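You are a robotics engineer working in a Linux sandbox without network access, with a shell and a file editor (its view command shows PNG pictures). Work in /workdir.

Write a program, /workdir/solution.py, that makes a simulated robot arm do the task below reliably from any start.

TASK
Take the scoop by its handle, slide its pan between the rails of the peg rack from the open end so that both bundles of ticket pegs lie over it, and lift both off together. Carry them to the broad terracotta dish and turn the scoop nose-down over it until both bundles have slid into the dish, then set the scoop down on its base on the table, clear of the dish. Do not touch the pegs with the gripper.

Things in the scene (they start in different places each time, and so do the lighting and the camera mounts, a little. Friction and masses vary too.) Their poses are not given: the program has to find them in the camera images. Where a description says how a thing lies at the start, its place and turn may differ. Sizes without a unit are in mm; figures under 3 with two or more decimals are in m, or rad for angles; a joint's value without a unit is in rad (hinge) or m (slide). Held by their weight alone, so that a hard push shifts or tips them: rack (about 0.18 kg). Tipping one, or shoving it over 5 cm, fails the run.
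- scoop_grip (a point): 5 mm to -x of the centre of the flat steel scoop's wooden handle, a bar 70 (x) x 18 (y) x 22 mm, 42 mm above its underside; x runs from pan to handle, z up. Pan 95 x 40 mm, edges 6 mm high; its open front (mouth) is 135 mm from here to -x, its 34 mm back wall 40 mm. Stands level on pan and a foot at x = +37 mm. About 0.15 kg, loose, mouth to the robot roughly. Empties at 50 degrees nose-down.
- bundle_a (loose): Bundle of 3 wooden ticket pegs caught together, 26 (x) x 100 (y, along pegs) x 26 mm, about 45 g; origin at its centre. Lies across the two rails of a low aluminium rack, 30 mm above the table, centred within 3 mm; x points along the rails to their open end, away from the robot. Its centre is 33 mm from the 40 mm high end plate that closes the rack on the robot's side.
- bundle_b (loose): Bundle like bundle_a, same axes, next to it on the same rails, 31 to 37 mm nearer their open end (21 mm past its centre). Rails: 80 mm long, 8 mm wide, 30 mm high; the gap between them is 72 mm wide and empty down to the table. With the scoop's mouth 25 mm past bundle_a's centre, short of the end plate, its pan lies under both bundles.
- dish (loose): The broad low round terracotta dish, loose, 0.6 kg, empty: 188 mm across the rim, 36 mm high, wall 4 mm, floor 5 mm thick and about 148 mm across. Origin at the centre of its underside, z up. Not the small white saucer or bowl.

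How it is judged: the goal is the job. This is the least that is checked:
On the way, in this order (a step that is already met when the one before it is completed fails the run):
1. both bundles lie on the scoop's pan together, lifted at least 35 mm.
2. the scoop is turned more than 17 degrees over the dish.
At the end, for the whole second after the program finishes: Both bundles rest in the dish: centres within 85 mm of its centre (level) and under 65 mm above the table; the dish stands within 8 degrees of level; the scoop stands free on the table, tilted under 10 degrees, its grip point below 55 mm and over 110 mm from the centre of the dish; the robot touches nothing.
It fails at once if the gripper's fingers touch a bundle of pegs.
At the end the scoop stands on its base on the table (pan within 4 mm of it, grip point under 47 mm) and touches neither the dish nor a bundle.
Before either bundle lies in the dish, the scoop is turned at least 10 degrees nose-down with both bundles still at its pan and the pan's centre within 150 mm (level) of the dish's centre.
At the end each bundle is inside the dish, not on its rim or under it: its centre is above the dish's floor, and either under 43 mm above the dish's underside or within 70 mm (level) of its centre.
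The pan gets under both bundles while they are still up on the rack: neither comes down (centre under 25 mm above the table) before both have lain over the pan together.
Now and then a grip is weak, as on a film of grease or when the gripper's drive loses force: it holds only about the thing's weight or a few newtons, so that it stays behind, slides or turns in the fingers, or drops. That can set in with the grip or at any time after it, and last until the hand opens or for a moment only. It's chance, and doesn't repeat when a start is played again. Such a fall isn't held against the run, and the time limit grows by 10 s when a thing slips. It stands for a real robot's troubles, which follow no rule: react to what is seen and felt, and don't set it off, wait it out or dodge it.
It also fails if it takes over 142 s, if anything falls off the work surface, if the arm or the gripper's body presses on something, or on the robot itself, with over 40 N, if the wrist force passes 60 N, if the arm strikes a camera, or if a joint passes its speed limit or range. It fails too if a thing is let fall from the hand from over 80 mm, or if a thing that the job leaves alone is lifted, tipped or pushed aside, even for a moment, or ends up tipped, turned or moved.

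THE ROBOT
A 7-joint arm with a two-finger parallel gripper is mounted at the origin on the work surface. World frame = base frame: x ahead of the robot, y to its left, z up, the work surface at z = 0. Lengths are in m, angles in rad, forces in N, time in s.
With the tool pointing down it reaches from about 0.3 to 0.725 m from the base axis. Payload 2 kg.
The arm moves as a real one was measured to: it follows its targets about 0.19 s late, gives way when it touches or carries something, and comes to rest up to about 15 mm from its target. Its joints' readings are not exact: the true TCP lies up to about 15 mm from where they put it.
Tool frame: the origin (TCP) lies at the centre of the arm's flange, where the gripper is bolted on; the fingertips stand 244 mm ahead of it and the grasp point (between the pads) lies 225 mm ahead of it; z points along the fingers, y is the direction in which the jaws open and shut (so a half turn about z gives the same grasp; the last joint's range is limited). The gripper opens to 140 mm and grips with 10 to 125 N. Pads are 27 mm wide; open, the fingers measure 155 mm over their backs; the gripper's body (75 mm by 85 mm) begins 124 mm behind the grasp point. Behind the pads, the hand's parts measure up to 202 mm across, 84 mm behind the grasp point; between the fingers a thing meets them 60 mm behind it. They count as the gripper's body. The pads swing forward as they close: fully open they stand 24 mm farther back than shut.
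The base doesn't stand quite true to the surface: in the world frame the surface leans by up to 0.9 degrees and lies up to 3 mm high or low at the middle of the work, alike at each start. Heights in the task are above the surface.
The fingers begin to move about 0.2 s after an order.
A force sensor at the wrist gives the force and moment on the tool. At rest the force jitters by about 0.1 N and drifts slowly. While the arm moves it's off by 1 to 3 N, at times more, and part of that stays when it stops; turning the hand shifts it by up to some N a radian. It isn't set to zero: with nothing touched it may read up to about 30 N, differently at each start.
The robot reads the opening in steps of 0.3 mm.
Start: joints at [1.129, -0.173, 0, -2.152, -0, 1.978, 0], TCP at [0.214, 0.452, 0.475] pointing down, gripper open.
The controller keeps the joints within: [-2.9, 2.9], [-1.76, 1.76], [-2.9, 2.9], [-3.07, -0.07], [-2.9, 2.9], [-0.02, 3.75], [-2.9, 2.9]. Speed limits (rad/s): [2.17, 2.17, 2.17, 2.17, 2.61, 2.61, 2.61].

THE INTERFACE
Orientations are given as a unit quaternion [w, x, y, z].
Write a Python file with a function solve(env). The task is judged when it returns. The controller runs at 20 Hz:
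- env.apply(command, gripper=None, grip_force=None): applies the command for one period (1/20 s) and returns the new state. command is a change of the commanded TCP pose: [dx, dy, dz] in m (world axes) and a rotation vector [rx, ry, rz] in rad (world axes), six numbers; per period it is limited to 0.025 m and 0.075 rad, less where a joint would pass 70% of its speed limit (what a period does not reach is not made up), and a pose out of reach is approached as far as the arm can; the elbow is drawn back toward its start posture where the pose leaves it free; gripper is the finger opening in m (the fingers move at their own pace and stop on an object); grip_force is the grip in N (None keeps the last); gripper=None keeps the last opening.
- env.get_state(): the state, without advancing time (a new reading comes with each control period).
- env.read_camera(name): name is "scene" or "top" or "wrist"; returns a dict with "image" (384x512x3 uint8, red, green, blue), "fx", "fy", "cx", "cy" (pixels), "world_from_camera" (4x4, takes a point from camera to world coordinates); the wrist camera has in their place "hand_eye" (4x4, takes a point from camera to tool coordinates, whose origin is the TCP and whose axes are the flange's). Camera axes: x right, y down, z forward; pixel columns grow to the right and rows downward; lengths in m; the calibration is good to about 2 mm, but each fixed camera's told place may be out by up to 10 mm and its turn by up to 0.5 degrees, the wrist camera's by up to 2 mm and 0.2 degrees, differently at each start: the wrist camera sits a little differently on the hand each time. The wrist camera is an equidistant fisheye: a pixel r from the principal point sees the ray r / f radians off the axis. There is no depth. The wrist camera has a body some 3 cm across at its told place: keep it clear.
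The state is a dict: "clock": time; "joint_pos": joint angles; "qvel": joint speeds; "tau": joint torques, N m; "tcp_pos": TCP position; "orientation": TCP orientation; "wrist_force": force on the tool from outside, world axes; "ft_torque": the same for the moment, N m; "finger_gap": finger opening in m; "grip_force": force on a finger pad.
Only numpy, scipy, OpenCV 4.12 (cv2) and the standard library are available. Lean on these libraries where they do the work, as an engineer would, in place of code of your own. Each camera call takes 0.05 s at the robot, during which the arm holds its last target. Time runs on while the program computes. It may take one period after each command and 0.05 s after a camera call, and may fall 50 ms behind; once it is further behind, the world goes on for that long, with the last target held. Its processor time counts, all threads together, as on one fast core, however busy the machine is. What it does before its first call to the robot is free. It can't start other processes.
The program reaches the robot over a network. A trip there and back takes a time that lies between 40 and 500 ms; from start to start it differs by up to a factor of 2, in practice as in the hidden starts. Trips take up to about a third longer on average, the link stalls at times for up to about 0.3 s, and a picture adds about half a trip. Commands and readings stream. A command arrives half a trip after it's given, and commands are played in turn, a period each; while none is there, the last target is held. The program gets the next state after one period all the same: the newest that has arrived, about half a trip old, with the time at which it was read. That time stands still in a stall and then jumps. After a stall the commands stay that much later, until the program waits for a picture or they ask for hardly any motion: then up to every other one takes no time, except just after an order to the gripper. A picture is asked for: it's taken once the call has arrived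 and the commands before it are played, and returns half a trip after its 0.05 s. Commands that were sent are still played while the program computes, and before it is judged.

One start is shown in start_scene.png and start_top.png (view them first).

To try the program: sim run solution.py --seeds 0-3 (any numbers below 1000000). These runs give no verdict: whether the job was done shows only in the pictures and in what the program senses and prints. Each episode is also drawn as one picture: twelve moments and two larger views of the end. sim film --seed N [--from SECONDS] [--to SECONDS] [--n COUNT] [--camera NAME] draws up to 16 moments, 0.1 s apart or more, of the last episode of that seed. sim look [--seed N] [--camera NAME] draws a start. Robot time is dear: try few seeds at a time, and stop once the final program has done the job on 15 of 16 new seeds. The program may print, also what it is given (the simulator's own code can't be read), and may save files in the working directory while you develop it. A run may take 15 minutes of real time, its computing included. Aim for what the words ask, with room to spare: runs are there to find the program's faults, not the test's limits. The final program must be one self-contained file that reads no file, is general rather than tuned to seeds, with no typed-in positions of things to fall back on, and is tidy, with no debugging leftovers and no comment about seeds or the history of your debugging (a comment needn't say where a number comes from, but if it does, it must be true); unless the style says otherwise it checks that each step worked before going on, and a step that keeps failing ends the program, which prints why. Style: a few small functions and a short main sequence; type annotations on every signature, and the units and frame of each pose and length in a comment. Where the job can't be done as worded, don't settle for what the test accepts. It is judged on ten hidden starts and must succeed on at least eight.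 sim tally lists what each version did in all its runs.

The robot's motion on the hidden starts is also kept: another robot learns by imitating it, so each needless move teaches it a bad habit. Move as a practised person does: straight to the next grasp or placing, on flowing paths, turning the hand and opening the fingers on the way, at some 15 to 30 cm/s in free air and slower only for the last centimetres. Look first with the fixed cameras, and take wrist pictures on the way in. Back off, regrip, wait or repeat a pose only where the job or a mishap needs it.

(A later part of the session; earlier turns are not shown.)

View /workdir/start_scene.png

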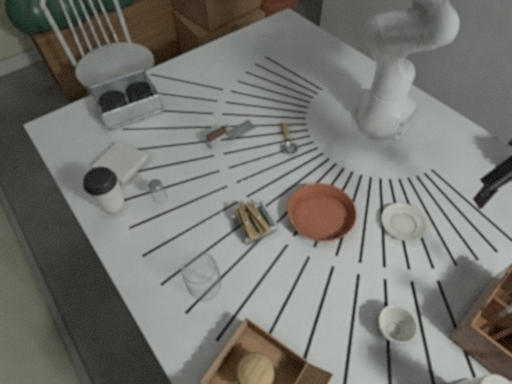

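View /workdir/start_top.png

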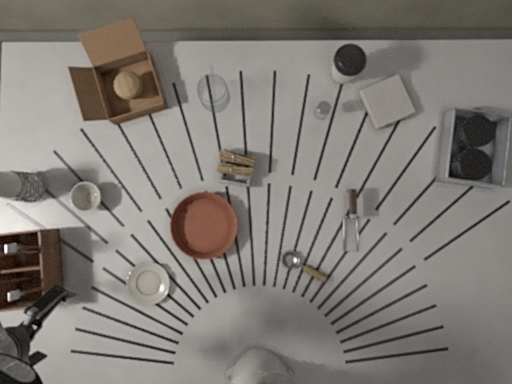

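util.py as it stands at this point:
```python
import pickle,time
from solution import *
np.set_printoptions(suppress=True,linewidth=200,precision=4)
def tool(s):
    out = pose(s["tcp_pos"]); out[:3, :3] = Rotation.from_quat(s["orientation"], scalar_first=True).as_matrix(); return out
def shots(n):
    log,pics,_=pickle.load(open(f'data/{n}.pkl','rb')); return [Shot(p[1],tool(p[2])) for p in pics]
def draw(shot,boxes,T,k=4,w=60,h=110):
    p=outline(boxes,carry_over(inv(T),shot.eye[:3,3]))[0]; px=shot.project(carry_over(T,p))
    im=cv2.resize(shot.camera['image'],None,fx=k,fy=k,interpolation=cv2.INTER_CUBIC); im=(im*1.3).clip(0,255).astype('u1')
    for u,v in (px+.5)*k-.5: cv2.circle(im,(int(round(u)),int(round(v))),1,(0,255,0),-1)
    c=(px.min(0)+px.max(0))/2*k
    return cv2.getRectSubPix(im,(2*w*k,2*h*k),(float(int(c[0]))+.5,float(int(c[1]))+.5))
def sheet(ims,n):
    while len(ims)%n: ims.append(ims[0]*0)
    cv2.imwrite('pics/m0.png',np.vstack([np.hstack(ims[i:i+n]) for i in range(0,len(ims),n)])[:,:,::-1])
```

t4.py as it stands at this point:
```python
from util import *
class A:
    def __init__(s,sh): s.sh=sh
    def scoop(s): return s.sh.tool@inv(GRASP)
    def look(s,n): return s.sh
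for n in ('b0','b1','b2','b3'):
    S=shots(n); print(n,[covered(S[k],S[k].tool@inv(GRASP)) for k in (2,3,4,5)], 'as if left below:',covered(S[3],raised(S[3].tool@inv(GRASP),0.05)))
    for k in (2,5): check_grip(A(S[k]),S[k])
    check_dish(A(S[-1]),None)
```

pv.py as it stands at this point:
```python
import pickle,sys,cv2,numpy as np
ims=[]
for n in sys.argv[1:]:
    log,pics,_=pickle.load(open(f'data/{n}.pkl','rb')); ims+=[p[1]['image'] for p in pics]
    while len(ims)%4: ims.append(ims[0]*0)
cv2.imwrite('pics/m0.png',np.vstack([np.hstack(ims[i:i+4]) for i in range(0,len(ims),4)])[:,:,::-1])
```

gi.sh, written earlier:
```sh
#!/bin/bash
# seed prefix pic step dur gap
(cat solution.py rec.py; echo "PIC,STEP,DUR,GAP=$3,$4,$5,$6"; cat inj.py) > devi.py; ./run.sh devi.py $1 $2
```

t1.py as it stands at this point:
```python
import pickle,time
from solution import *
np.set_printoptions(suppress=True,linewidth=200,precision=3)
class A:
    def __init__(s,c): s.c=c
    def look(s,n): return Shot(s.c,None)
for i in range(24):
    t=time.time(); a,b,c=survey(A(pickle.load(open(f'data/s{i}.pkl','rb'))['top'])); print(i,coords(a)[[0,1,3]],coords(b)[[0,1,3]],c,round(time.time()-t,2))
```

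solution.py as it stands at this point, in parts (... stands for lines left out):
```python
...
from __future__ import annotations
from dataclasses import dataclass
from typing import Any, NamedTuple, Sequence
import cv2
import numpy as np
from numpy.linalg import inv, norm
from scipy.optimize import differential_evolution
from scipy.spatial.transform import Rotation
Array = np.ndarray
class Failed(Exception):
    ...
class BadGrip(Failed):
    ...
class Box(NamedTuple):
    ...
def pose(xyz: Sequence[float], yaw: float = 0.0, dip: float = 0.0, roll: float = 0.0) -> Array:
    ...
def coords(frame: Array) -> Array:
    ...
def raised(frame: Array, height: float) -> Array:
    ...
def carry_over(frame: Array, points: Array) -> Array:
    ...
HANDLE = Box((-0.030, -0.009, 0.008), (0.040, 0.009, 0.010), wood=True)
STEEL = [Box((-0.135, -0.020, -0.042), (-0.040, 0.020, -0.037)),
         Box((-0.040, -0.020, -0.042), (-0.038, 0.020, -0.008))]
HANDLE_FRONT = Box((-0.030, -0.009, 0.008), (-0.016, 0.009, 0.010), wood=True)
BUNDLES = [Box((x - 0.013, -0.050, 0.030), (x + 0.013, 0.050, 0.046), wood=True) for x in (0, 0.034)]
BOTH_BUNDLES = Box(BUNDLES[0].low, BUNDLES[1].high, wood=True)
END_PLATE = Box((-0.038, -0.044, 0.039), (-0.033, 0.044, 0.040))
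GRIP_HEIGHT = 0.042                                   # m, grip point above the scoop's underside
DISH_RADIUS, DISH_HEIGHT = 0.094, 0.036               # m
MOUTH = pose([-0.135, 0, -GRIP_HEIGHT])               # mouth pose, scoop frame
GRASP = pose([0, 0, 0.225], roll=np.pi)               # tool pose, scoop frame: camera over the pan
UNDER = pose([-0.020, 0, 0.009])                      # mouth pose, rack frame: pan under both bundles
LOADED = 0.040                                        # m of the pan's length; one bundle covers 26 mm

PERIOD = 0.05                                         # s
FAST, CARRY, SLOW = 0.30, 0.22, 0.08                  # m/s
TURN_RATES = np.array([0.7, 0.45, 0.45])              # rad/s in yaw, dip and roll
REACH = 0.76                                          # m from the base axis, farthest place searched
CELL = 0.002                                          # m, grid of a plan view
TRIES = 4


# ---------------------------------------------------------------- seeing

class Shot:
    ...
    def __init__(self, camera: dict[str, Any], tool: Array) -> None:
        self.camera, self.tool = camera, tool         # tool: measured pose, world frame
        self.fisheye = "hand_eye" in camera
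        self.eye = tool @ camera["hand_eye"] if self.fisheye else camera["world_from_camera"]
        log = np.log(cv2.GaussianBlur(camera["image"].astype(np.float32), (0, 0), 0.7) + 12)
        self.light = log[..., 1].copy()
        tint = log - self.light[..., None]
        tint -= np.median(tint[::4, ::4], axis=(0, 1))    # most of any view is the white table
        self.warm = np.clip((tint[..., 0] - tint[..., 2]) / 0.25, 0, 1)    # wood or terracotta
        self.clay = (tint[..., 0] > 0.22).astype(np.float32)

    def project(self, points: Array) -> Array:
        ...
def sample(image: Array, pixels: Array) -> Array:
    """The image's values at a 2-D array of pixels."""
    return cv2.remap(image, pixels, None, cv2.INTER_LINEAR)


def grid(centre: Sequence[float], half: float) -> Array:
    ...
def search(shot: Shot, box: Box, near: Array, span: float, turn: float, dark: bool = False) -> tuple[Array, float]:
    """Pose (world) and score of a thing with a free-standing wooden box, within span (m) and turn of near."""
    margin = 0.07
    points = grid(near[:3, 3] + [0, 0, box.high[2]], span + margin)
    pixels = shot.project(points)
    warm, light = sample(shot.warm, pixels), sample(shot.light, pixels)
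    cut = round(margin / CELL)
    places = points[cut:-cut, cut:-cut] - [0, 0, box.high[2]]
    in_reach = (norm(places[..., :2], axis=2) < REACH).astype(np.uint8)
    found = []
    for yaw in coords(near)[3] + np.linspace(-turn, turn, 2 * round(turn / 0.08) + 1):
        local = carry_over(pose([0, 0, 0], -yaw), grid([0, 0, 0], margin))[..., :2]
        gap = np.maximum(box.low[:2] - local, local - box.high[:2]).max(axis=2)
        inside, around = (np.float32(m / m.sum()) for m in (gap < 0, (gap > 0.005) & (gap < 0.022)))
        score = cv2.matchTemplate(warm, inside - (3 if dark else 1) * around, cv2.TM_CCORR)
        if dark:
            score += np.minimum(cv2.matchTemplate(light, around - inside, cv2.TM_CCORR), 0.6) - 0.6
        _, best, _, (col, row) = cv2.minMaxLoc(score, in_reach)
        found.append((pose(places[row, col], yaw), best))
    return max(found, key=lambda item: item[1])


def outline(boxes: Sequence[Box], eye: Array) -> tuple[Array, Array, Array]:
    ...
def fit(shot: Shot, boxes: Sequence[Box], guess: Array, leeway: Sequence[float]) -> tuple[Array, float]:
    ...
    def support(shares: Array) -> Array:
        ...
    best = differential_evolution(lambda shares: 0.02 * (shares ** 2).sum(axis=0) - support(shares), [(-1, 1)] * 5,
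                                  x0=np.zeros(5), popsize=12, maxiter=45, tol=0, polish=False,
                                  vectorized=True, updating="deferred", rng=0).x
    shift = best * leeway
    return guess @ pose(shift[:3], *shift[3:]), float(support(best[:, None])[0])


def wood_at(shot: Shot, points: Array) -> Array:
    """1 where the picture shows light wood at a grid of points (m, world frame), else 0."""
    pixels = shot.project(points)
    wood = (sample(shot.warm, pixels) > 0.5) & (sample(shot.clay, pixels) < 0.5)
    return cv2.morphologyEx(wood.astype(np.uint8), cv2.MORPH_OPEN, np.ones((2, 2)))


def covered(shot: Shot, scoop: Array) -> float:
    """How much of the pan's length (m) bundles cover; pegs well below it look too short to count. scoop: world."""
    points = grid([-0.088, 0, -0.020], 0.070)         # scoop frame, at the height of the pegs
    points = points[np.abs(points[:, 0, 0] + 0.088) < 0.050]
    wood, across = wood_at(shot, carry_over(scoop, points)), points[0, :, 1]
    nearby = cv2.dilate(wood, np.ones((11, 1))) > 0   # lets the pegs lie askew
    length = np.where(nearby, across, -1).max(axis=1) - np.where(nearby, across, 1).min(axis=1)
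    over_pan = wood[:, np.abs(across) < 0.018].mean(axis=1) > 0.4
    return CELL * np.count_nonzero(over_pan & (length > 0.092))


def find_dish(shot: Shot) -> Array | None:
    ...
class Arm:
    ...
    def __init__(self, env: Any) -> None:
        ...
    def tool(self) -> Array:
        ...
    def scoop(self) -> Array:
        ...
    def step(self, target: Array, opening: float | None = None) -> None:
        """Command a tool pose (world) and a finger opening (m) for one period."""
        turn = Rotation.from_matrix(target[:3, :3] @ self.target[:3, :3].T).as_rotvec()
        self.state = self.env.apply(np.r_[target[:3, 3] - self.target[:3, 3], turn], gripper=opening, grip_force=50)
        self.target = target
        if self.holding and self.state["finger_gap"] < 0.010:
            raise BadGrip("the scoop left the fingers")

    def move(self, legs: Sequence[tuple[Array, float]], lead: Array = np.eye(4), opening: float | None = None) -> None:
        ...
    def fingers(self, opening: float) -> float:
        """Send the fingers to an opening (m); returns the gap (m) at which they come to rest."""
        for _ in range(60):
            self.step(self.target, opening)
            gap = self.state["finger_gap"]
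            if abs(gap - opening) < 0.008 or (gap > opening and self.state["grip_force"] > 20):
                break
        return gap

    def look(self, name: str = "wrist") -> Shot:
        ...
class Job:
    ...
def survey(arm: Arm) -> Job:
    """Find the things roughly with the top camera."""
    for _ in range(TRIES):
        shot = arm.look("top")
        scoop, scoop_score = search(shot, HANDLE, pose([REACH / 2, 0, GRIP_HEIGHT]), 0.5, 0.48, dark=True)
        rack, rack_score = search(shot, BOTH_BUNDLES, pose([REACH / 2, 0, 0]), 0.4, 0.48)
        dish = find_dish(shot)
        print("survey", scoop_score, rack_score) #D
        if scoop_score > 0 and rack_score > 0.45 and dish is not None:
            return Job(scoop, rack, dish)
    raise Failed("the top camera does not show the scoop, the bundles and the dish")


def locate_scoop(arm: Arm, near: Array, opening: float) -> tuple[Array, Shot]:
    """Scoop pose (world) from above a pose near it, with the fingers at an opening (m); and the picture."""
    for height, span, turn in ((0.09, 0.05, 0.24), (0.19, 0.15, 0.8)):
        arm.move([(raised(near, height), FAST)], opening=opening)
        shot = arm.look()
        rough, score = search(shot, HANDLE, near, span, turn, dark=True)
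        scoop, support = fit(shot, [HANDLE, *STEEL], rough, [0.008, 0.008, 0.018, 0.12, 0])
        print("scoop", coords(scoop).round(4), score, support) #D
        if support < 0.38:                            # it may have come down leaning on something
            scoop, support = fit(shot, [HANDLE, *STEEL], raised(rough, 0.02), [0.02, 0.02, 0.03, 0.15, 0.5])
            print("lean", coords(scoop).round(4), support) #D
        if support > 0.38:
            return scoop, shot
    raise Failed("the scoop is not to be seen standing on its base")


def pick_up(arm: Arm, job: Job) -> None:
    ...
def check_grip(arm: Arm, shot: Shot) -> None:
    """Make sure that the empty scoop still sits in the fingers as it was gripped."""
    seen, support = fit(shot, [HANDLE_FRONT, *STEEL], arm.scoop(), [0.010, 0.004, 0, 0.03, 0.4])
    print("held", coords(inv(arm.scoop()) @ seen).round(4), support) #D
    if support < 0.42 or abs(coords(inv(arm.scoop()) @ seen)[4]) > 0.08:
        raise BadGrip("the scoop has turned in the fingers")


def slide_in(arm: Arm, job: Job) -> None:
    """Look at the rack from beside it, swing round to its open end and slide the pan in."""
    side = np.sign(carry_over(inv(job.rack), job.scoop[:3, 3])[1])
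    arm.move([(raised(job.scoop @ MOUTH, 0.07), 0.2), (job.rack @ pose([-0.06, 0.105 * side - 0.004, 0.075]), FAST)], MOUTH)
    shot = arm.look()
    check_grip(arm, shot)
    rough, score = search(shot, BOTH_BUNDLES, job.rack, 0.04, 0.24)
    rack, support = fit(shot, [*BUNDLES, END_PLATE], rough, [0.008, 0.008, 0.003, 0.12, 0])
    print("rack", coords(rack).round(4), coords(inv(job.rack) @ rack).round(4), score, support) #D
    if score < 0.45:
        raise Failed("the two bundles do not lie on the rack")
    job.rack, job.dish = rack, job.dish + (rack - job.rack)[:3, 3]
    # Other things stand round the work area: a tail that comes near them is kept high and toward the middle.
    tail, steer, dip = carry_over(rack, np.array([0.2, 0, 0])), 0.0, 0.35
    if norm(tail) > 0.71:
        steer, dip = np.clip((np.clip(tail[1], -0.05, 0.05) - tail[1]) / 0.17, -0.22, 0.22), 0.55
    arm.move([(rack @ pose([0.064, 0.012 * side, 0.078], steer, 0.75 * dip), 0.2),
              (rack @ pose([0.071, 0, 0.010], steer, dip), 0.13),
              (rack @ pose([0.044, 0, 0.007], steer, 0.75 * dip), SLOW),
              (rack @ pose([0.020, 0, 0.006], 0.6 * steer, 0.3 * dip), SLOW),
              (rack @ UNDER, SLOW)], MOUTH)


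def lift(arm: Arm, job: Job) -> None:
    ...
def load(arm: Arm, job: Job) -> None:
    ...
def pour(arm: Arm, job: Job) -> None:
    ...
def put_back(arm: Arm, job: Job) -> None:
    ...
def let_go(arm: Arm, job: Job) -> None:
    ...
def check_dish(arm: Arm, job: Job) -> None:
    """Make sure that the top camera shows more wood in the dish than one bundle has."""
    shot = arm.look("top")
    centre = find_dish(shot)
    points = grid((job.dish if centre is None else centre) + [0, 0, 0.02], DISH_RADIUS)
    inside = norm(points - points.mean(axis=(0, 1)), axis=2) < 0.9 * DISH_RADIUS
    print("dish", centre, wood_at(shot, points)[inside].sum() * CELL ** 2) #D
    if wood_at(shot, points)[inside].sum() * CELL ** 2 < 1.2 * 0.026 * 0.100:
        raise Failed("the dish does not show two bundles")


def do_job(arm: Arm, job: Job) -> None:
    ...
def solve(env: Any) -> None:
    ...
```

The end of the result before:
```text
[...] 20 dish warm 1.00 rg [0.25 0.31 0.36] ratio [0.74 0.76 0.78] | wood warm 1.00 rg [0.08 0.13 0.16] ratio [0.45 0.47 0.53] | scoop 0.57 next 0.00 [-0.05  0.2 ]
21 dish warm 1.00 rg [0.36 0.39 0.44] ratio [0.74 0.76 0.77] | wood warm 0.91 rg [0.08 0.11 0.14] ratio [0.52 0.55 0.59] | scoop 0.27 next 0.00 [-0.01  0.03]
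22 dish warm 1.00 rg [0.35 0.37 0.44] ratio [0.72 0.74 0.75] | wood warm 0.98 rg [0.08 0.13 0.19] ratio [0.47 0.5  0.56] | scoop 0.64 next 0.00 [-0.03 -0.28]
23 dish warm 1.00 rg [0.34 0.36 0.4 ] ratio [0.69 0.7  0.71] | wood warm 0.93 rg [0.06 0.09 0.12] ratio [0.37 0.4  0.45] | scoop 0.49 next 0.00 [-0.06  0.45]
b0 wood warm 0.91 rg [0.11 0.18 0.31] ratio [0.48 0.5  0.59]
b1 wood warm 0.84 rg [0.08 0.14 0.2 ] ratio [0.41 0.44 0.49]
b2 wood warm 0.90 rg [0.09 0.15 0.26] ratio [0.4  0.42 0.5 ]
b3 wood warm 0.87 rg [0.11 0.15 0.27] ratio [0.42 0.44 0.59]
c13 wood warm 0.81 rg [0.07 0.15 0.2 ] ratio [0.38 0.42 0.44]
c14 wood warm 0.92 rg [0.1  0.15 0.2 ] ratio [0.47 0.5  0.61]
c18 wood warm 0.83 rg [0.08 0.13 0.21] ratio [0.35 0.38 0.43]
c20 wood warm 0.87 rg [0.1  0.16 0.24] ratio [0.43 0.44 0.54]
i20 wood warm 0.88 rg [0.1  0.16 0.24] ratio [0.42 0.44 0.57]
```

```bash
cd /workdir; python3 - <<'E'
s=open('solution.py').read()
s=s.replace("self.clay = (tint[..., 0] > 0.22).astype(np.float32)","self.clay = np.float32(tint[..., 0] > 0.63 * (tint[..., 0] - tint[..., 2]))    # redder than wood")
s=s.replace("cv2.remap(image, pixels, None, cv2.INTER_LINEAR)","cv2.remap(image, pixels, None, cv2.INTER_LINEAR, borderMode=cv2.BORDER_REPLICATE)")
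s=s.replace('''    cut = round(margin''','''    if dark:                                          # dark wood shows less colour, above all in a glare
        warm = np.clip(2 * warm - 0.2, 0, 1)
    cut = round(margin''')
s=s.replace("(3 if dark else 1)","(2 if dark else 1)")
open('solution.py','w').write(s)
E
cat > t8.py <<'E'
from util import *
np.set_printoptions(precision=3)
def wipe(sh,T,r):
    c=dict(sh.camera); im=c['image'].copy(); u,v=sh.project(T[None,:3,3])[0]; cv2.circle(im,(int(u),int(v)),r,np.median(im,(0,1)).tolist(),-1); c['image']=im; return Shot(c,sh.tool)
for i in range(24):
  d=pickle.load(open(f'data/s{i}.pkl','rb')); o=''
  for cam in ('top','scene'):
    sh=Shot(d[cam],None); di=find_dish(sh)
    r,q=search(sh,BOTH_BUNDLES,pose([.38,0,0]),.4,.48); _,q2=search(wipe(sh,r,25),BOTH_BUNDLES,pose([.38,0,0]),.4,.48)
    sc,s1=search(sh,HANDLE,pose([.38,0,.042]),.5,.48,True); s2c,s2=search(wipe(sh,sc,18),HANDLE,pose([.38,0,.042]),.5,.48,True)
    o+=' | %s %.2f/%.2f %s %.2f/%.2f %s'%(sc[:2,3],s1,s2,r[:2,3],q,q2,None if di is None else di[:2])
  print(i,o)
for n,x in (('b0',(.54,.32,0)),('b1',(.588,-.28,-.1)),('c13',(.61,.127,-.2)),('c14',(.526,-.185,.13)),('c20',(.54,.32,.26))):
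    sh=shots(n)[1]; near=pose([x[0],x[1],.042],x[2]); a,s1=search(sh,HANDLE,near,.15,.8,True); print(n,coords(a),s1,search(wipe(sh,a,48),HANDLE,near,.15,.8,True)[1])
E
python3 t8.py
```

```text
0  | [0.538 0.32 ] 0.88/-0.06 [0.522 0.034] 0.85/0.51 [ 0.488 -0.312] | [0.524 0.322] 0.58/0.02 [0.51  0.034] 0.84/0.49 [ 0.478 -0.306]
1  | [ 0.572 -0.256] 0.73/0.14 [0.492 0.142] 0.80/0.48 [0.494 0.366] | [ 0.592 -0.254] 0.83/0.11 [0.51  0.136] 0.87/0.50 [0.508 0.356]
2  | [0.596 0.298] 0.85/0.06 [0.546 0.024] 0.88/0.48 [ 0.51 -0.24] | [0.588 0.31 ] 0.77/0.00 [0.54  0.038] 0.88/0.49 [ 0.508 -0.218]
3  | [ 0.612 -0.296] 0.84/-0.01 [ 0.492 -0.06 ] 0.82/0.49 [0.524 0.38 ] | [ 0.618 -0.28 ] 0.76/0.09 [ 0.498 -0.046] 0.82/0.50 [0.526 0.39 ]
4  | [ 0.616 -0.264] 0.79/0.06 [ 0.46 -0.06] 0.81/0.48 [0.566 0.404] | [ 0.624 -0.262] 0.49/0.00 [ 0.462 -0.06 ] 0.78/0.49 [0.566 0.41 ]
5  | [0.564 0.212] 0.84/0.01 [ 0.536 -0.09 ] 0.83/0.49 [ 0.564 -0.288] | [0.57  0.212] 0.94/0.00 [ 0.546 -0.088] 0.84/0.50 [ 0.574 -0.284]
6  | [0.524 0.364] 0.64/-0.04 [0.456 0.004] 0.69/0.48 [ 0.558 -0.28 ] | [0.536 0.372] 0.47/0.28 [0.47  0.012] 0.79/0.49 [ 0.572 -0.266]
7  | [ 0.452 -0.356] 0.95/-0.08 [0.482 0.03 ] 0.86/0.51 [0.464 0.256] | [ 0.448 -0.342] 0.61/0.20 [0.478 0.042] 0.85/0.50 [0.464 0.266]
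8  | [ 0.474 -0.356] 0.93/-0.10 [0.448 0.056] 0.83/0.50 [0.452 0.262] | [ 0.486 -0.348] 0.52/-0.12 [0.46  0.062] 0.83/0.50 [0.462 0.268]
9  | [0.478 0.22 ] 0.78/0.09 [0.498 0.054] 0.86/0.49 [ 0.384 -0.312] | [0.468 0.226] 0.98/0.00 [0.49 0.06] 0.86/0.50 None
10  | [ 0.536 -0.328] 0.87/-0.06 [0.442 0.066] 0.78/0.49 [0.412 0.26 ] | [0.056 0.41 ] 0.77/0.53 [0.448 0.078] 0.86/0.50 [0.416 0.27 ]
11  | [ 0.576 -0.36 ] 0.82/-0.03 [ 0.522 -0.084] 0.85/0.50 [0.45  0.168] | [ 0.584 -0.358] 0.80/0.24 [ 0.536 -0.08 ] 0.81/0.51 [0.458 0.168]
12  | [0.544 0.226] 0.72/0.10 [ 0.52  -0.026] 0.83/0.49 [ 0.378 -0.262] | [0.552 0.226] 0.82/0.00 [ 0.528 -0.022] 0.70/0.49 [ 0.39 -0.26]
13  | [0.61  0.136] 0.50/-0.03 [ 0.616 -0.052] 0.78/0.49 [ 0.484 -0.22 ] | [0.6   0.134] 0.90/0.00 [ 0.608 -0.05 ] 0.78/0.50 [ 0.478 -0.218]
14  | [ 0.52  -0.166] 0.79/0.09 [0.592 0.054] 0.82/0.47 [0.534 0.392] | [ 0.526 -0.158] 0.55/0.00 [0.602 0.058] 0.84/0.50 [0.542 0.392]
15  | [ 0.478 -0.152] 0.63/0.10 [0.424 0.102] 0.67/0.46 [0.39  0.288] | [ 0.48  -0.142] 0.94/0.64 [0.426 0.106] 0.88/0.50 [0.392 0.288]
16  | [0.638 0.298] 0.80/0.07 [ 0.538 -0.098] 0.88/0.49 [ 0.494 -0.3  ] | [0.654 0.32 ] 0.87/0.01 [ 0.554 -0.068] 0.88/0.51 [ 0.514 -0.268]
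17  | [ 0.558 -0.316] 0.65/0.07 [ 0.57  -0.056] 0.78/0.50 [0.536 0.292] | [ 0.58  -0.316] 0.67/0.27 [ 0.594 -0.058] 0.88/0.51 [0.554 0.288]
18  | [ 0.58  -0.228] 0.85/0.01 [0.49  0.034] 0.83/0.48 [0.428 0.21 ] | [ 0.584 -0.214] 0.65/0.38 [0.498 0.046] 0.86/0.50 [0.434 0.212]
19  | [ 0.63  -0.252] 0.79/-0.03 [0.506 0.058] 0.81/0.50 [0.42 0.35] | [ 0.622 -0.252] 0.80/0.14 [0.498 0.058] 0.88/0.51 [0.41 0.35]
20  | [0.532 0.31 ] 0.79/0.04 [ 0.554 -0.114] 0.85/0.47 [ 0.456 -0.374] | [0.538 0.314] 0.77/0.34 [ 0.558 -0.102] 0.83/0.49 [ 0.464 -0.362]
21  | [0.548 0.19 ] 0.50/0.02 [0.554 0.02 ] 0.69/0.50 [ 0.472 -0.19 ] | [0.542 0.184] 0.97/0.20 [0.546 0.014] 0.84/0.49 [ 0.466 -0.192]
22  | [ 0.636 -0.296] 0.81/0.03 [ 0.472 -0.006] 0.85/0.51 [0.4   0.292] | [ 0.634 -0.276] 0.70/0.00 [0.47  0.008] 0.82/0.50 [0.398 0.3  ]
23  | [0.588 0.2  ] 0.70/-0.00 [0.514 0.068] 0.78/0.50 [ 0.464 -0.228] | [0.588 0.216] 0.72/0.00 [0.514 0.086] 0.87/0.49 [ 0.466 -0.206]
b0 [ 0.54   0.322  0.042  0.    -0.     0.   ] 0.9556007385253906 0.14520196616649628
b1 [ 0.588 -0.282  0.042 -0.18  -0.     0.   ] 0.6862512826919556 0.0034797852858901024
c13 [ 0.61   0.127  0.042 -0.2   -0.     0.   ] 0.7443331480026245 0.03696920722723007
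c14 [ 0.528 -0.185  0.042  0.13  -0.     0.   ] 0.4715273380279541 0.0005465410649776459
c20 [ 0.544  0.318  0.042  0.26  -0.     0.   ] 0.8301856517791748 0.1571938842535019
```

```bash
cd /workdir; python3 - <<'E'
s=open('solution.py').read()
s=s.replace('''    if dark:                                          # dark wood shows less colour, above all in a glare
        warm = np.clip(2 * warm - 0.2, 0, 1)
''','''    warm = np.clip(2 * warm - 0.2, 0, 1)              # a glare leaves little of the colour
''')
s=s.replace("(2 if dark else 1)","2").replace("scoop_score > 0 and rack_score > 0.45","scoop_score > 0.25 and rack_score > 0.5").replace("if score < 0.45:","if score < 0.5:")
a=s.index("def wood_at"); b=s.index("def covered")
s=s[:a]+s[b:]
s=s.replace('''    wood, across = wood_at(shot, carry_over(scoop, points)), points[0, :, 1]
''','''    wood = (sample(shot.warm, shot.project(carry_over(scoop, points))) > 0.5).astype(np.uint8)
    wood, across = cv2.morphologyEx(wood, cv2.MORPH_OPEN, np.ones((2, 2))), points[0, :, 1]
''')
s=s.replace('''        self.clay = np.float32(tint[..., 0] > 0.63 * (tint[..., 0] - tint[..., 2]))    # redder than wood''','''        self.clay = self.warm * (tint[..., 0] > 0.63 * (tint[..., 0] - tint[..., 2]))    # redder than wood''')
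s=s.replace('''    pixels = shot.project(points)
    clay = ((sample(shot.clay, pixels) > 0.5) & (sample(shot.warm, pixels) > 0.5)).astype(np.uint8)
''','''    clay = (sample(shot.clay, shot.project(points)) > 0.5).astype(np.uint8)
''')
a=s.index('''    print("dish", centre'''); b=s.index('''        raise Failed("the dish does not''')
s=s[:a]+'''    area = np.count_nonzero(sample(shot.warm - shot.clay, shot.project(points))[inside] > 0.5) * CELL ** 2
    print("dish", centre, area) #D
    if area < 1.2 * 0.026 * 0.100:
'''+s[b:]
s=s.replace('''def slide_in(''','''def check_force(arm: Arm) -> None:
    """Make sure that the fingers still press hard enough for a loaded scoop."""
    if arm.state["grip_force"] < GRIP_FORCE / 3:
        raise BadGrip("the fingers have lost their force")


def slide_in(''')
s=s.replace('''    check_grip(arm, shot)
    rough''','''    check_force(arm)
    check_grip(arm, shot)
    rough''').replace('''        shot = arm.look()
        rack, support''','''        shot = arm.look()
        check_force(arm)
        rack, support''')
s=s.replace("grip_force=50","grip_force=GRIP_FORCE").replace('''self.state["grip_force"] > 20''','''self.state["grip_force"] > GRIP_FORCE / 3''').replace('''REACH = 0.76''','''GRIP_FORCE = 50.0                                     # N
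REACH = 0.76''')
open('solution.py','w').write(s)
E
python3 t8.py | cut -d'|' -f2 | head -24 | awk '{printf "%s; ", $0} NR%2==0{print ""}'; python3 t4.py | grep -v held; python3 - <<'E'
from util import *
from t4 import A
for n in ('c13','c14','c18','c20','d20','i20'): check_dish(A(shots(n)[-1]),None)
try: check_dish(A(shots('c20')[0]),None)
except Failed as e: print(e)
E
./gi.sh 3 j 2 58 999 0.01803 | grep -v '\[wrist\|\[top'; ./gi.sh 2 j 3 15 8 0.03 | grep -v '\[wrist\|\[top'; python3 pv.py j3 j2
```

View /workdir/pics/m0.png

```text
 [0.538 0.32 ] 0.88/-0.06 [0.522 0.034] 0.93/0.31 [ 0.488 -0.312] ;  [ 0.572 -0.256] 0.73/0.14 [0.492 0.142] 0.91/0.34 [0.494 0.366] ; 
 [0.596 0.298] 0.85/0.06 [0.546 0.024] 0.95/0.33 [ 0.51 -0.24] ;  [ 0.612 -0.296] 0.84/-0.01 [ 0.492 -0.06 ] 0.92/0.32 [0.524 0.38 ] ; 
 [ 0.616 -0.264] 0.79/0.06 [ 0.46 -0.06] 0.90/0.31 [0.566 0.404] ;  [0.564 0.212] 0.84/0.01 [ 0.536 -0.09 ] 0.94/0.31 [ 0.564 -0.288] ; 
 [0.524 0.364] 0.64/-0.04 [0.456 0.004] 0.92/0.30 [ 0.558 -0.28 ] ;  [ 0.452 -0.356] 0.95/-0.08 [0.482 0.03 ] 0.88/0.32 [0.464 0.256] ; 
 [ 0.474 -0.356] 0.93/-0.10 [0.448 0.056] 0.95/0.32 [0.452 0.262] ;  [0.478 0.22 ] 0.78/0.09 [0.498 0.056] 0.93/0.32 [ 0.384 -0.312] ; 
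 [ 0.536 -0.328] 0.87/-0.06 [0.442 0.066] 0.93/0.31 [0.412 0.26 ] ;  [ 0.576 -0.36 ] 0.82/-0.03 [ 0.522 -0.084] 0.86/0.33 [0.45  0.168] ; 
 [0.544 0.226] 0.72/0.10 [ 0.52  -0.028] 0.92/0.32 [ 0.378 -0.262] ;  [0.61  0.136] 0.50/-0.03 [ 0.616 -0.052] 0.91/0.30 [ 0.484 -0.22 ] ; 
 [ 0.52  -0.166] 0.79/0.09 [0.592 0.054] 0.94/0.31 [0.534 0.392] ;  [ 0.478 -0.152] 0.63/0.10 [0.422 0.104] 0.90/0.28 [0.39  0.288] ; 
 [0.638 0.298] 0.80/0.07 [ 0.538 -0.098] 0.92/0.34 [ 0.494 -0.3  ] ;  [ 0.558 -0.316] 0.65/0.07 [ 0.57  -0.058] 0.94/0.29 [0.536 0.292] ; 
 [ 0.58  -0.228] 0.85/0.01 [0.49  0.036] 0.94/0.31 [0.428 0.21 ] ;  [ 0.63  -0.252] 0.79/-0.03 [0.506 0.058] 0.95/0.30 [0.42 0.35] ; 
 [0.532 0.31 ] 0.79/0.04 [ 0.554 -0.114] 0.91/0.27 [ 0.456 -0.374] ;  [0.548 0.19 ] 0.50/0.02 [0.554 0.02 ] 0.89/0.31 [ 0.472 -0.19 ] ; 
 [ 0.636 -0.296] 0.81/0.03 [ 0.472 -0.006] 0.95/0.32 [0.4   0.292] ;  [0.588 0.2  ] 0.70/-0.00 [0.514 0.068] 0.93/0.31 [ 0.464 -0.228] ; 
b0 [np.float64(0.0), np.float64(0.062), np.float64(0.056), np.float64(0.008)] as if left below: 0.0
dish [ 0.486 -0.31   0.   ] 0.007136
b1 [np.float64(0.0), np.float64(0.066), np.float64(0.06), np.float64(0.016)] as if left below: 0.0
dish [0.496 0.364 0.   ] 0.009276
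b2 [np.float64(0.0), np.float64(0.062), np.float64(0.058), np.float64(0.012)] as if left below: 0.0
dish [ 0.508 -0.238  0.   ] 0.008723999999999999
b3 [np.float64(0.0), np.float64(0.058), np.float64(0.058), np.float64(0.004)] as if left below: 0.0
dish [0.524 0.38  0.   ] 0.008956
b0 [np.float64(0.0), np.float64(0.062), np.float64(0.056), np.float64(0.008)] as if left below: 0.0
held [-0.0019 -0.0001  0.     -0.0027  0.0043  0.    ] 0.6463338732719421
held [-0.0016  0.0003  0.     -0.0016 -0.0013  0.    ] 0.6466437578201294
dish [ 0.486 -0.31   0.   ] 0.007136
b1 [np.float64(0.0), np.float64(0.066), np.float64(0.06), np.float64(0.016)] as if left below: 0.0
held [ 0.0013 -0.0026  0.      0.0063 -0.0015  0.    ] 0.6234506368637085
held [ 0.0009 -0.0018  0.      0.0044  0.0077 -0.    ] 0.5596715211868286
dish [0.496 0.364 0.   ] 0.009276
b2 [np.float64(0.0), np.float64(0.062), np.float64(0.058), np.float64(0.012)] as if left below: 0.0
held [-0.0012 -0.0009 -0.      0.0117  0.0127  0.    ] 0.6750495433807373
held [-0.0011  0.0006 -0.      0.0039  0.0123  0.    ] 0.6598334312438965
dish [ 0.508 -0.238  0.   ] 0.008723999999999999
b3 [np.float64(0.0), np.float64(0.058), np.float64(0.058), np.float64(0.004)] as if left below: 0.0
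held [-0.0057 -0.0017  0.      0.0125 -0.0133  0.    ] 0.61894690990448
held [-0.0052 -0.0009  0.      0.0094 -0.0026  0.    ] 0.6403953433036804
dish [0.524 0.38  0.   ] 0.008956
dish [ 0.486 -0.22   0.   ] 0.007832
dish [0.534 0.392 0.   ] 0.004888
dish [0.43  0.208 0.   ] 0.006652
dish [ 0.456 -0.372  0.   ] 0.004548
dish [ 0.456 -0.372  0.   ] 0.006644
dish [ 0.456 -0.372  0.   ] 0.007183999999999999
dish [ 0.456 -0.374  0.   ] 0.0
the dish does not show two bundles
seed 3: ran (49.38 s, 0.54 s of it while the program computed)
  peaks (forces smoothed over 0.04 s; joint_speed as a share of its limit): {'wrist_N': 8.24, 'joint_speed': 0.37}
  printed:
    survey 0.8374433517456055 0.9202501177787781
    scoop [ 0.6146 -0.3015  0.0384  0.3037 -0.      0.    ] 0.9029202461242676 0.6324024796485901
    grasp [-0.0017  0.     -0.0032  0.      0.0005  0.    ] 0.016116
    INJECT 8.075
    Gripping again: the fingers have lost their force.
    scoop [ 0.585  -0.1875  0.0378 -0.1292 -0.      0.    ] 0.9357937574386597 0.6797398924827576
    grasp [ 0.0001  0.     -0.004  -0.      0.009   0.    ] 0.016116
    held [ 0.0014 -0.001   0.      0.0131 -0.0246  0.    ] 0.6362086534500122
    rack [ 0.4847 -0.0597 -0.003  -0.15   -0.      0.    ] [-0.0107  0.0042  0.0006  0.01   -0.      0.    ] 0.8607942461967468 0.5873935222625732
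    in [-0.0308 -0.004   0.0036  0.015   0.0161  0.0028] [ 0.0117  0.0021  0.     -0.004  -0.      0.    ] 0.5131971836090088 0.062
    up 0.058
    poured 0.01
    poured 0.01
    poured 0.01
    poured 0.01
    Stopped: a bundle stays on the pan.
    /workdir/data/e_1799223524422217045.pkl
seed 3 drawn, picture: /workdir/pics/film_43_3.png
1 run
seed 2: ran (35.65 s, 0.89 s of it while the program computed)
  peaks (forces smoothed over 0.04 s; joint_speed as a share of its limit): {'wrist_N': 4.14, 'joint_speed': 0.52}
  printed:
    survey 0.8463369607925415 0.9470971822738647
    scoop [ 0.5994  0.2976  0.0352  0.0327 -0.      0.    ] 0.9011640548706055 0.7354531288146973
    grasp [ 0.002   0.     -0.0029 -0.      0.0144  0.    ] 0.01738
    held [-0.0019 -0.0006  0.      0.0083 -0.0178 -0.    ] 0.6572306156158447
    rack [ 0.5459  0.0165 -0.0062 -0.1373 -0.      0.    ] [-0.0024 -0.0077  0.0006  0.0227 -0.      0.    ] 0.9225720167160034 0.5611093044281006
    INJECT 9.3667
    Gripping again: the scoop left the fingers.
    scoop [ 0.7095  0.0328  0.0332 -0.3042 -0.      0.    ] 0.6395772099494934 0.31583964824676514
    lean [ 0.7039  0.0302  0.048  -0.3669  0.2501  0.    ] 0.3456151485443115
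    scoop [ 0.7233  0.0338  0.0369 -0.72   -0.      0.    ] 0.8900560140609741 0.4507404863834381
    Gripping again: the fingers did not close on the handle.
    scoop [ 0.7068  0.035   0.0275 -0.792  -0.      0.    ] 0.853915810585022 0.3176799416542053
    lean [ 0.7041  0.0375  0.0567 -0.8152 -0.4898  0.    ] 0.4808187484741211
    Gripping again: the fingers did not close on the handle.
    RESYNC [-0.016  0.009  0.008 -0.02  -0.043  0.023]
    scoop [ 0.7079  0.0295  0.0416 -0.9048 -0.      0.    ] 0.8247988820075989 0.3432519733905792
    lean [ 0.7118  0.02    0.0681 -0.8333 -0.1436  0.    ] 0.4199860095977783
    Gripping again: the fingers did not close on the handle.
    Stopped: the grip keeps failing.
    /workdir/data/e_1799223557684742356.pkl
seed 2 drawn, picture: /workdir/pics/film_44_2.png
1 run
```

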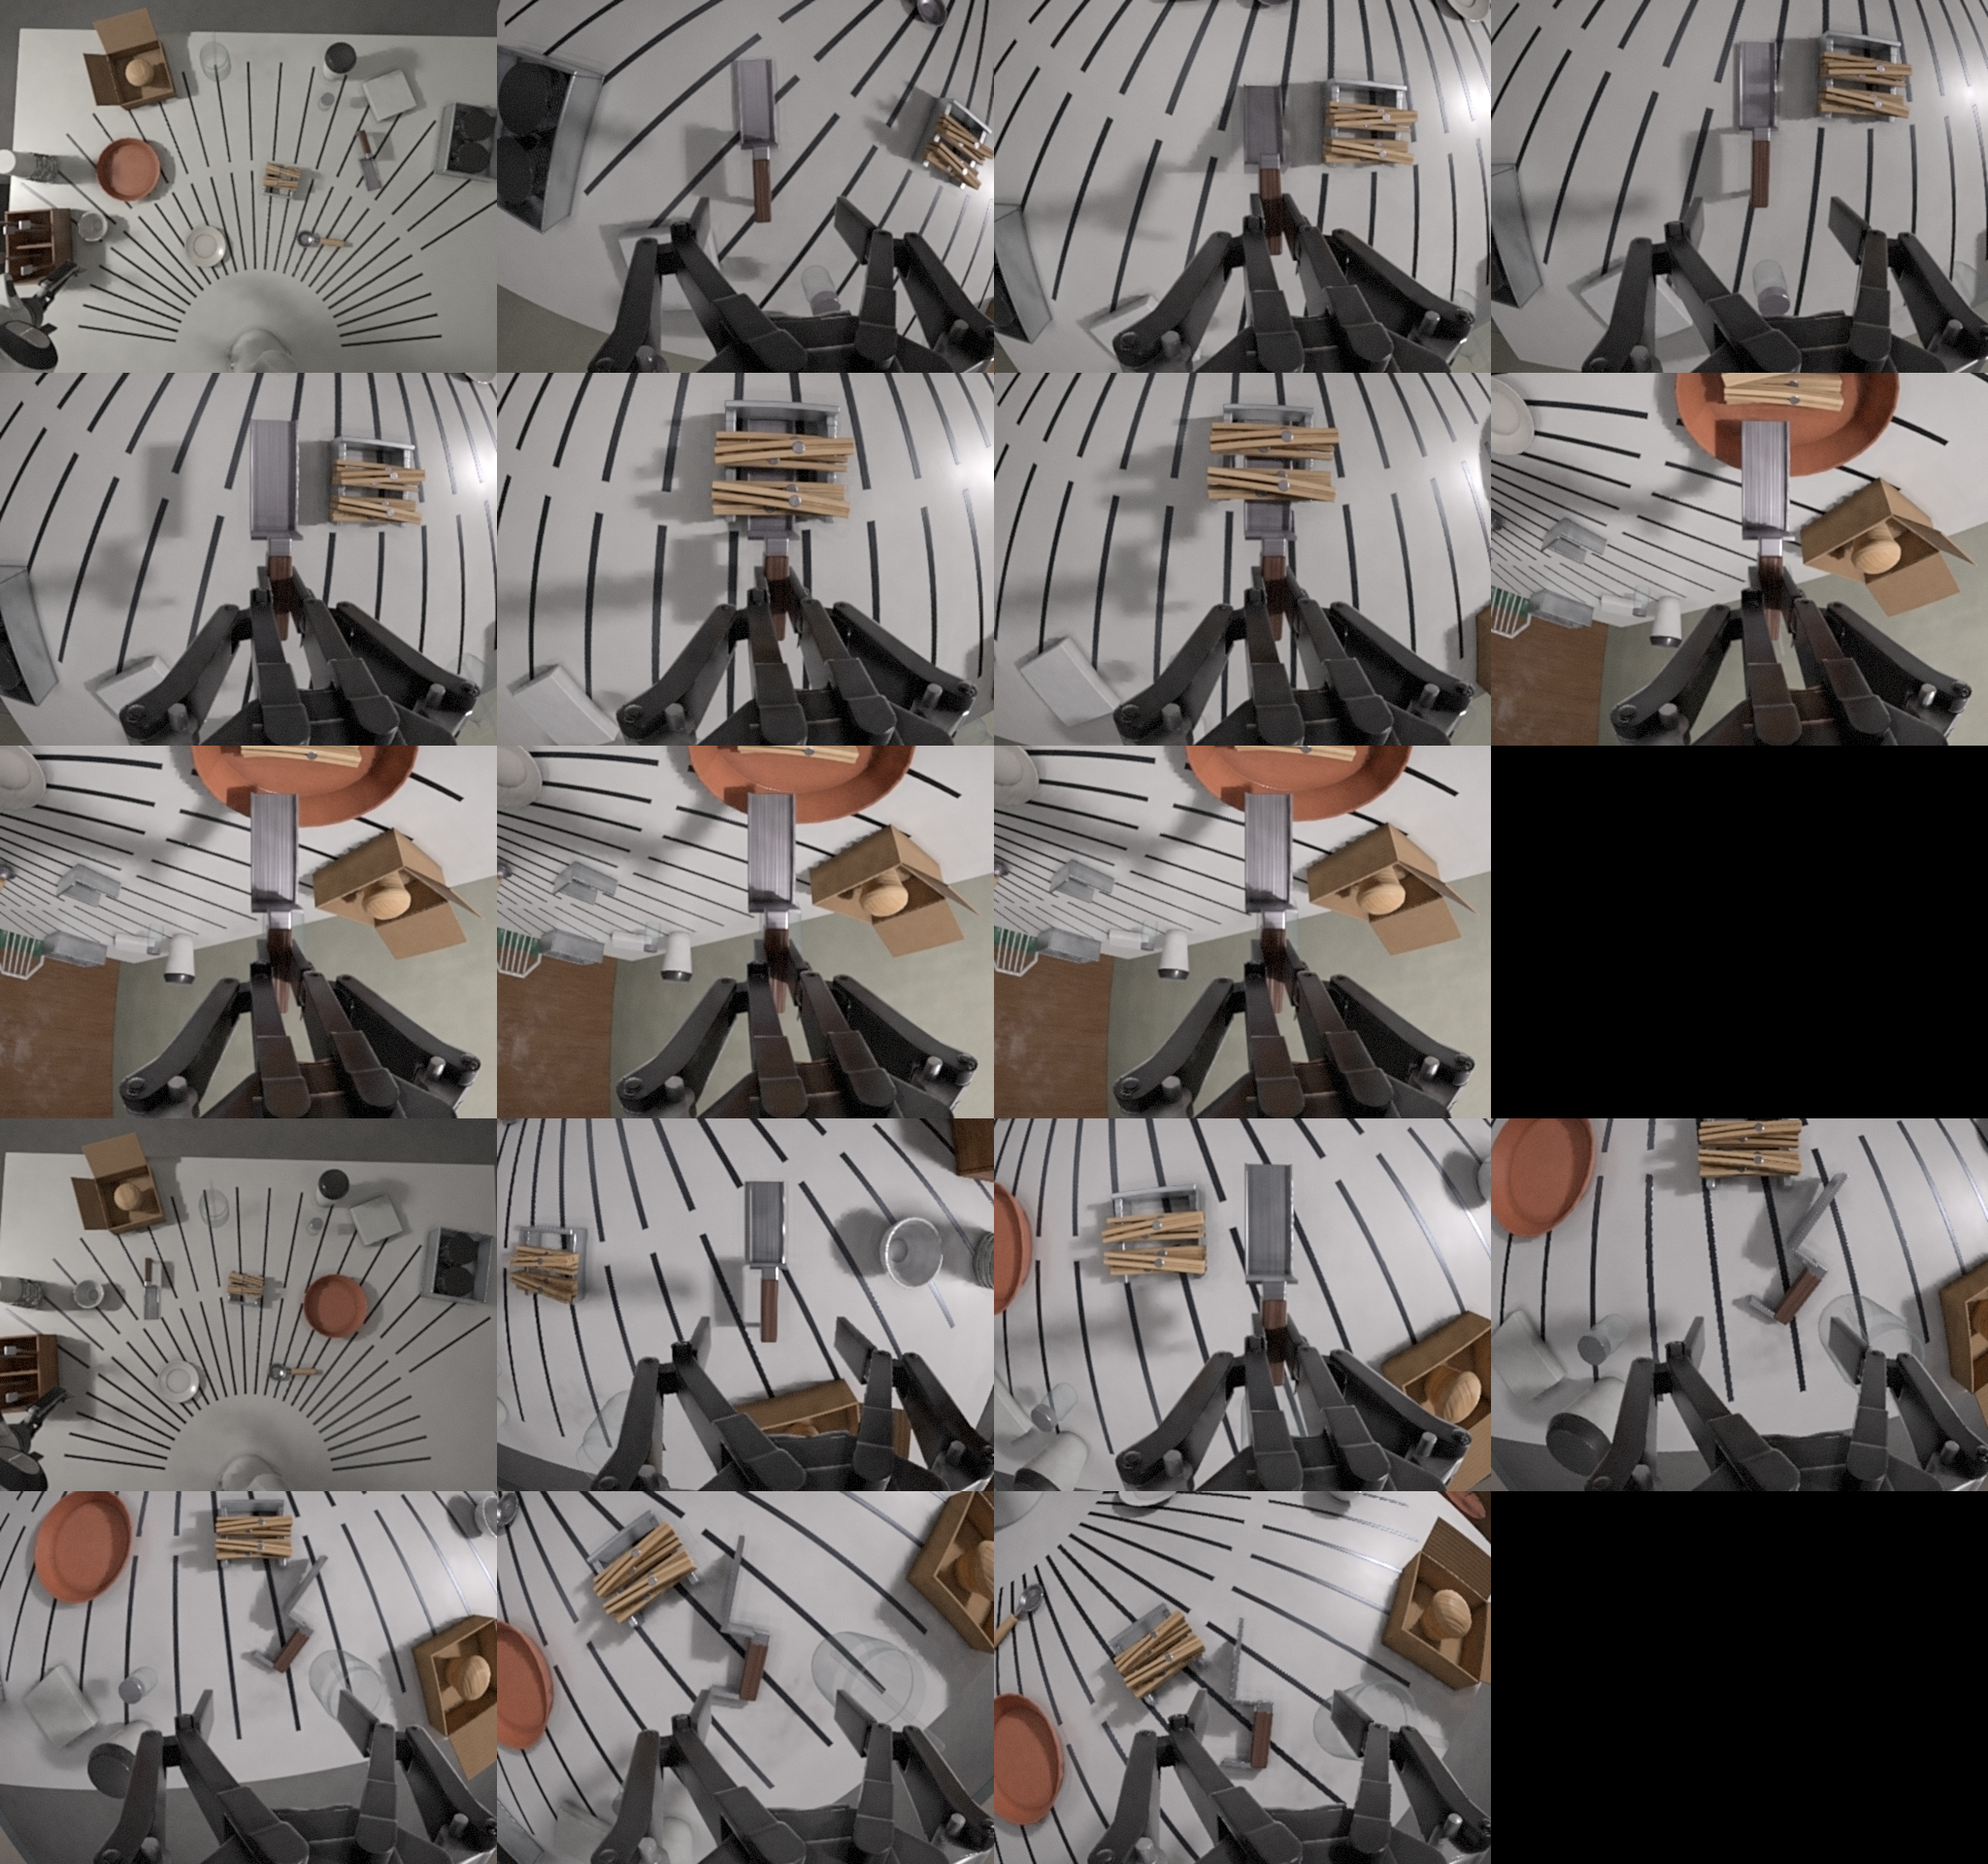

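```bash
cd /workdir; cat > t9.py <<'E'
from util import *
S=shots('j3'); B=[*BUNDLES,END_PLATE]; ims=[]
for k in (2,4,5):
    r,s=search(S[k],BOTH_BUNDLES,pose([.495,-.063,-.003],-.16),.04,.24); T,q=fit(S[k],B,r,[.008,.008,.003,.12,0]); print(coords(r),coords(T),q); ims.append(draw(S[k],B,T,4,80,70))
sheet(ims,3)
log,pics,_=pickle.load(open('data/j3.pkl','rb')); k=pics[4][3]
for s in [l[2] for l in log[k-14:k]]+[pics[4][2]]+[l[2] for l in log[k:k+8]]: print(round(s['clock'],2),coords(tool(s)@inv(GRASP))[:3], s is pics[4][2])
E
python3 t9.py
```

View /workdir/pics/m0.png

```text
[ 0.495 -0.063 -0.003 -0.16  -0.     0.   ] [ 0.4954 -0.062  -0.0024 -0.1506 -0.      0.    ] 0.5770244598388672
[ 0.485 -0.061 -0.003 -0.16  -0.     0.   ] [ 0.4847 -0.0599 -0.0024 -0.1496 -0.      0.    ] 0.588638424873352
[ 0.497 -0.059 -0.003 -0.16  -0.     0.   ] [ 0.4968 -0.0596 -0.0011 -0.1508 -0.      0.    ] 0.5399189591407776
17.76 [ 0.5852 -0.1849  0.0413] False
17.81 [ 0.5852 -0.1849  0.0413] False
17.86 [ 0.5852 -0.1849  0.0413] False
17.91 [ 0.5852 -0.1849  0.0413] False
17.96 [ 0.5852 -0.1849  0.0413] False
18.04 [ 0.5852 -0.1849  0.0413] False
18.09 [ 0.5852 -0.1849  0.0413] False
18.14 [ 0.5852 -0.1849  0.0414] False
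18.21 [ 0.5854 -0.1849  0.0417] False
18.26 [ 0.5858 -0.185   0.0426] False
18.31 [ 0.5869 -0.1852  0.0446] False
18.34 [ 0.5877 -0.1854  0.0468] False
18.39 [ 0.5887 -0.1856  0.0517] False
18.44 [ 0.589  -0.1856  0.0582] False
19.24 [ 0.5588 -0.1841  0.111 ] True
19.43 [ 0.5587 -0.1841  0.1109] False
19.48 [ 0.5587 -0.1841  0.1109] False
19.52 [ 0.5587 -0.1841  0.1109] False
19.57 [ 0.5587 -0.1841  0.1109] False
19.62 [ 0.5587 -0.1841  0.1109] False
19.68 [ 0.5587 -0.1841  0.1109] False
19.72 [ 0.5587 -0.1841  0.1109] False
19.77 [ 0.5587 -0.1841  0.1109] False
```

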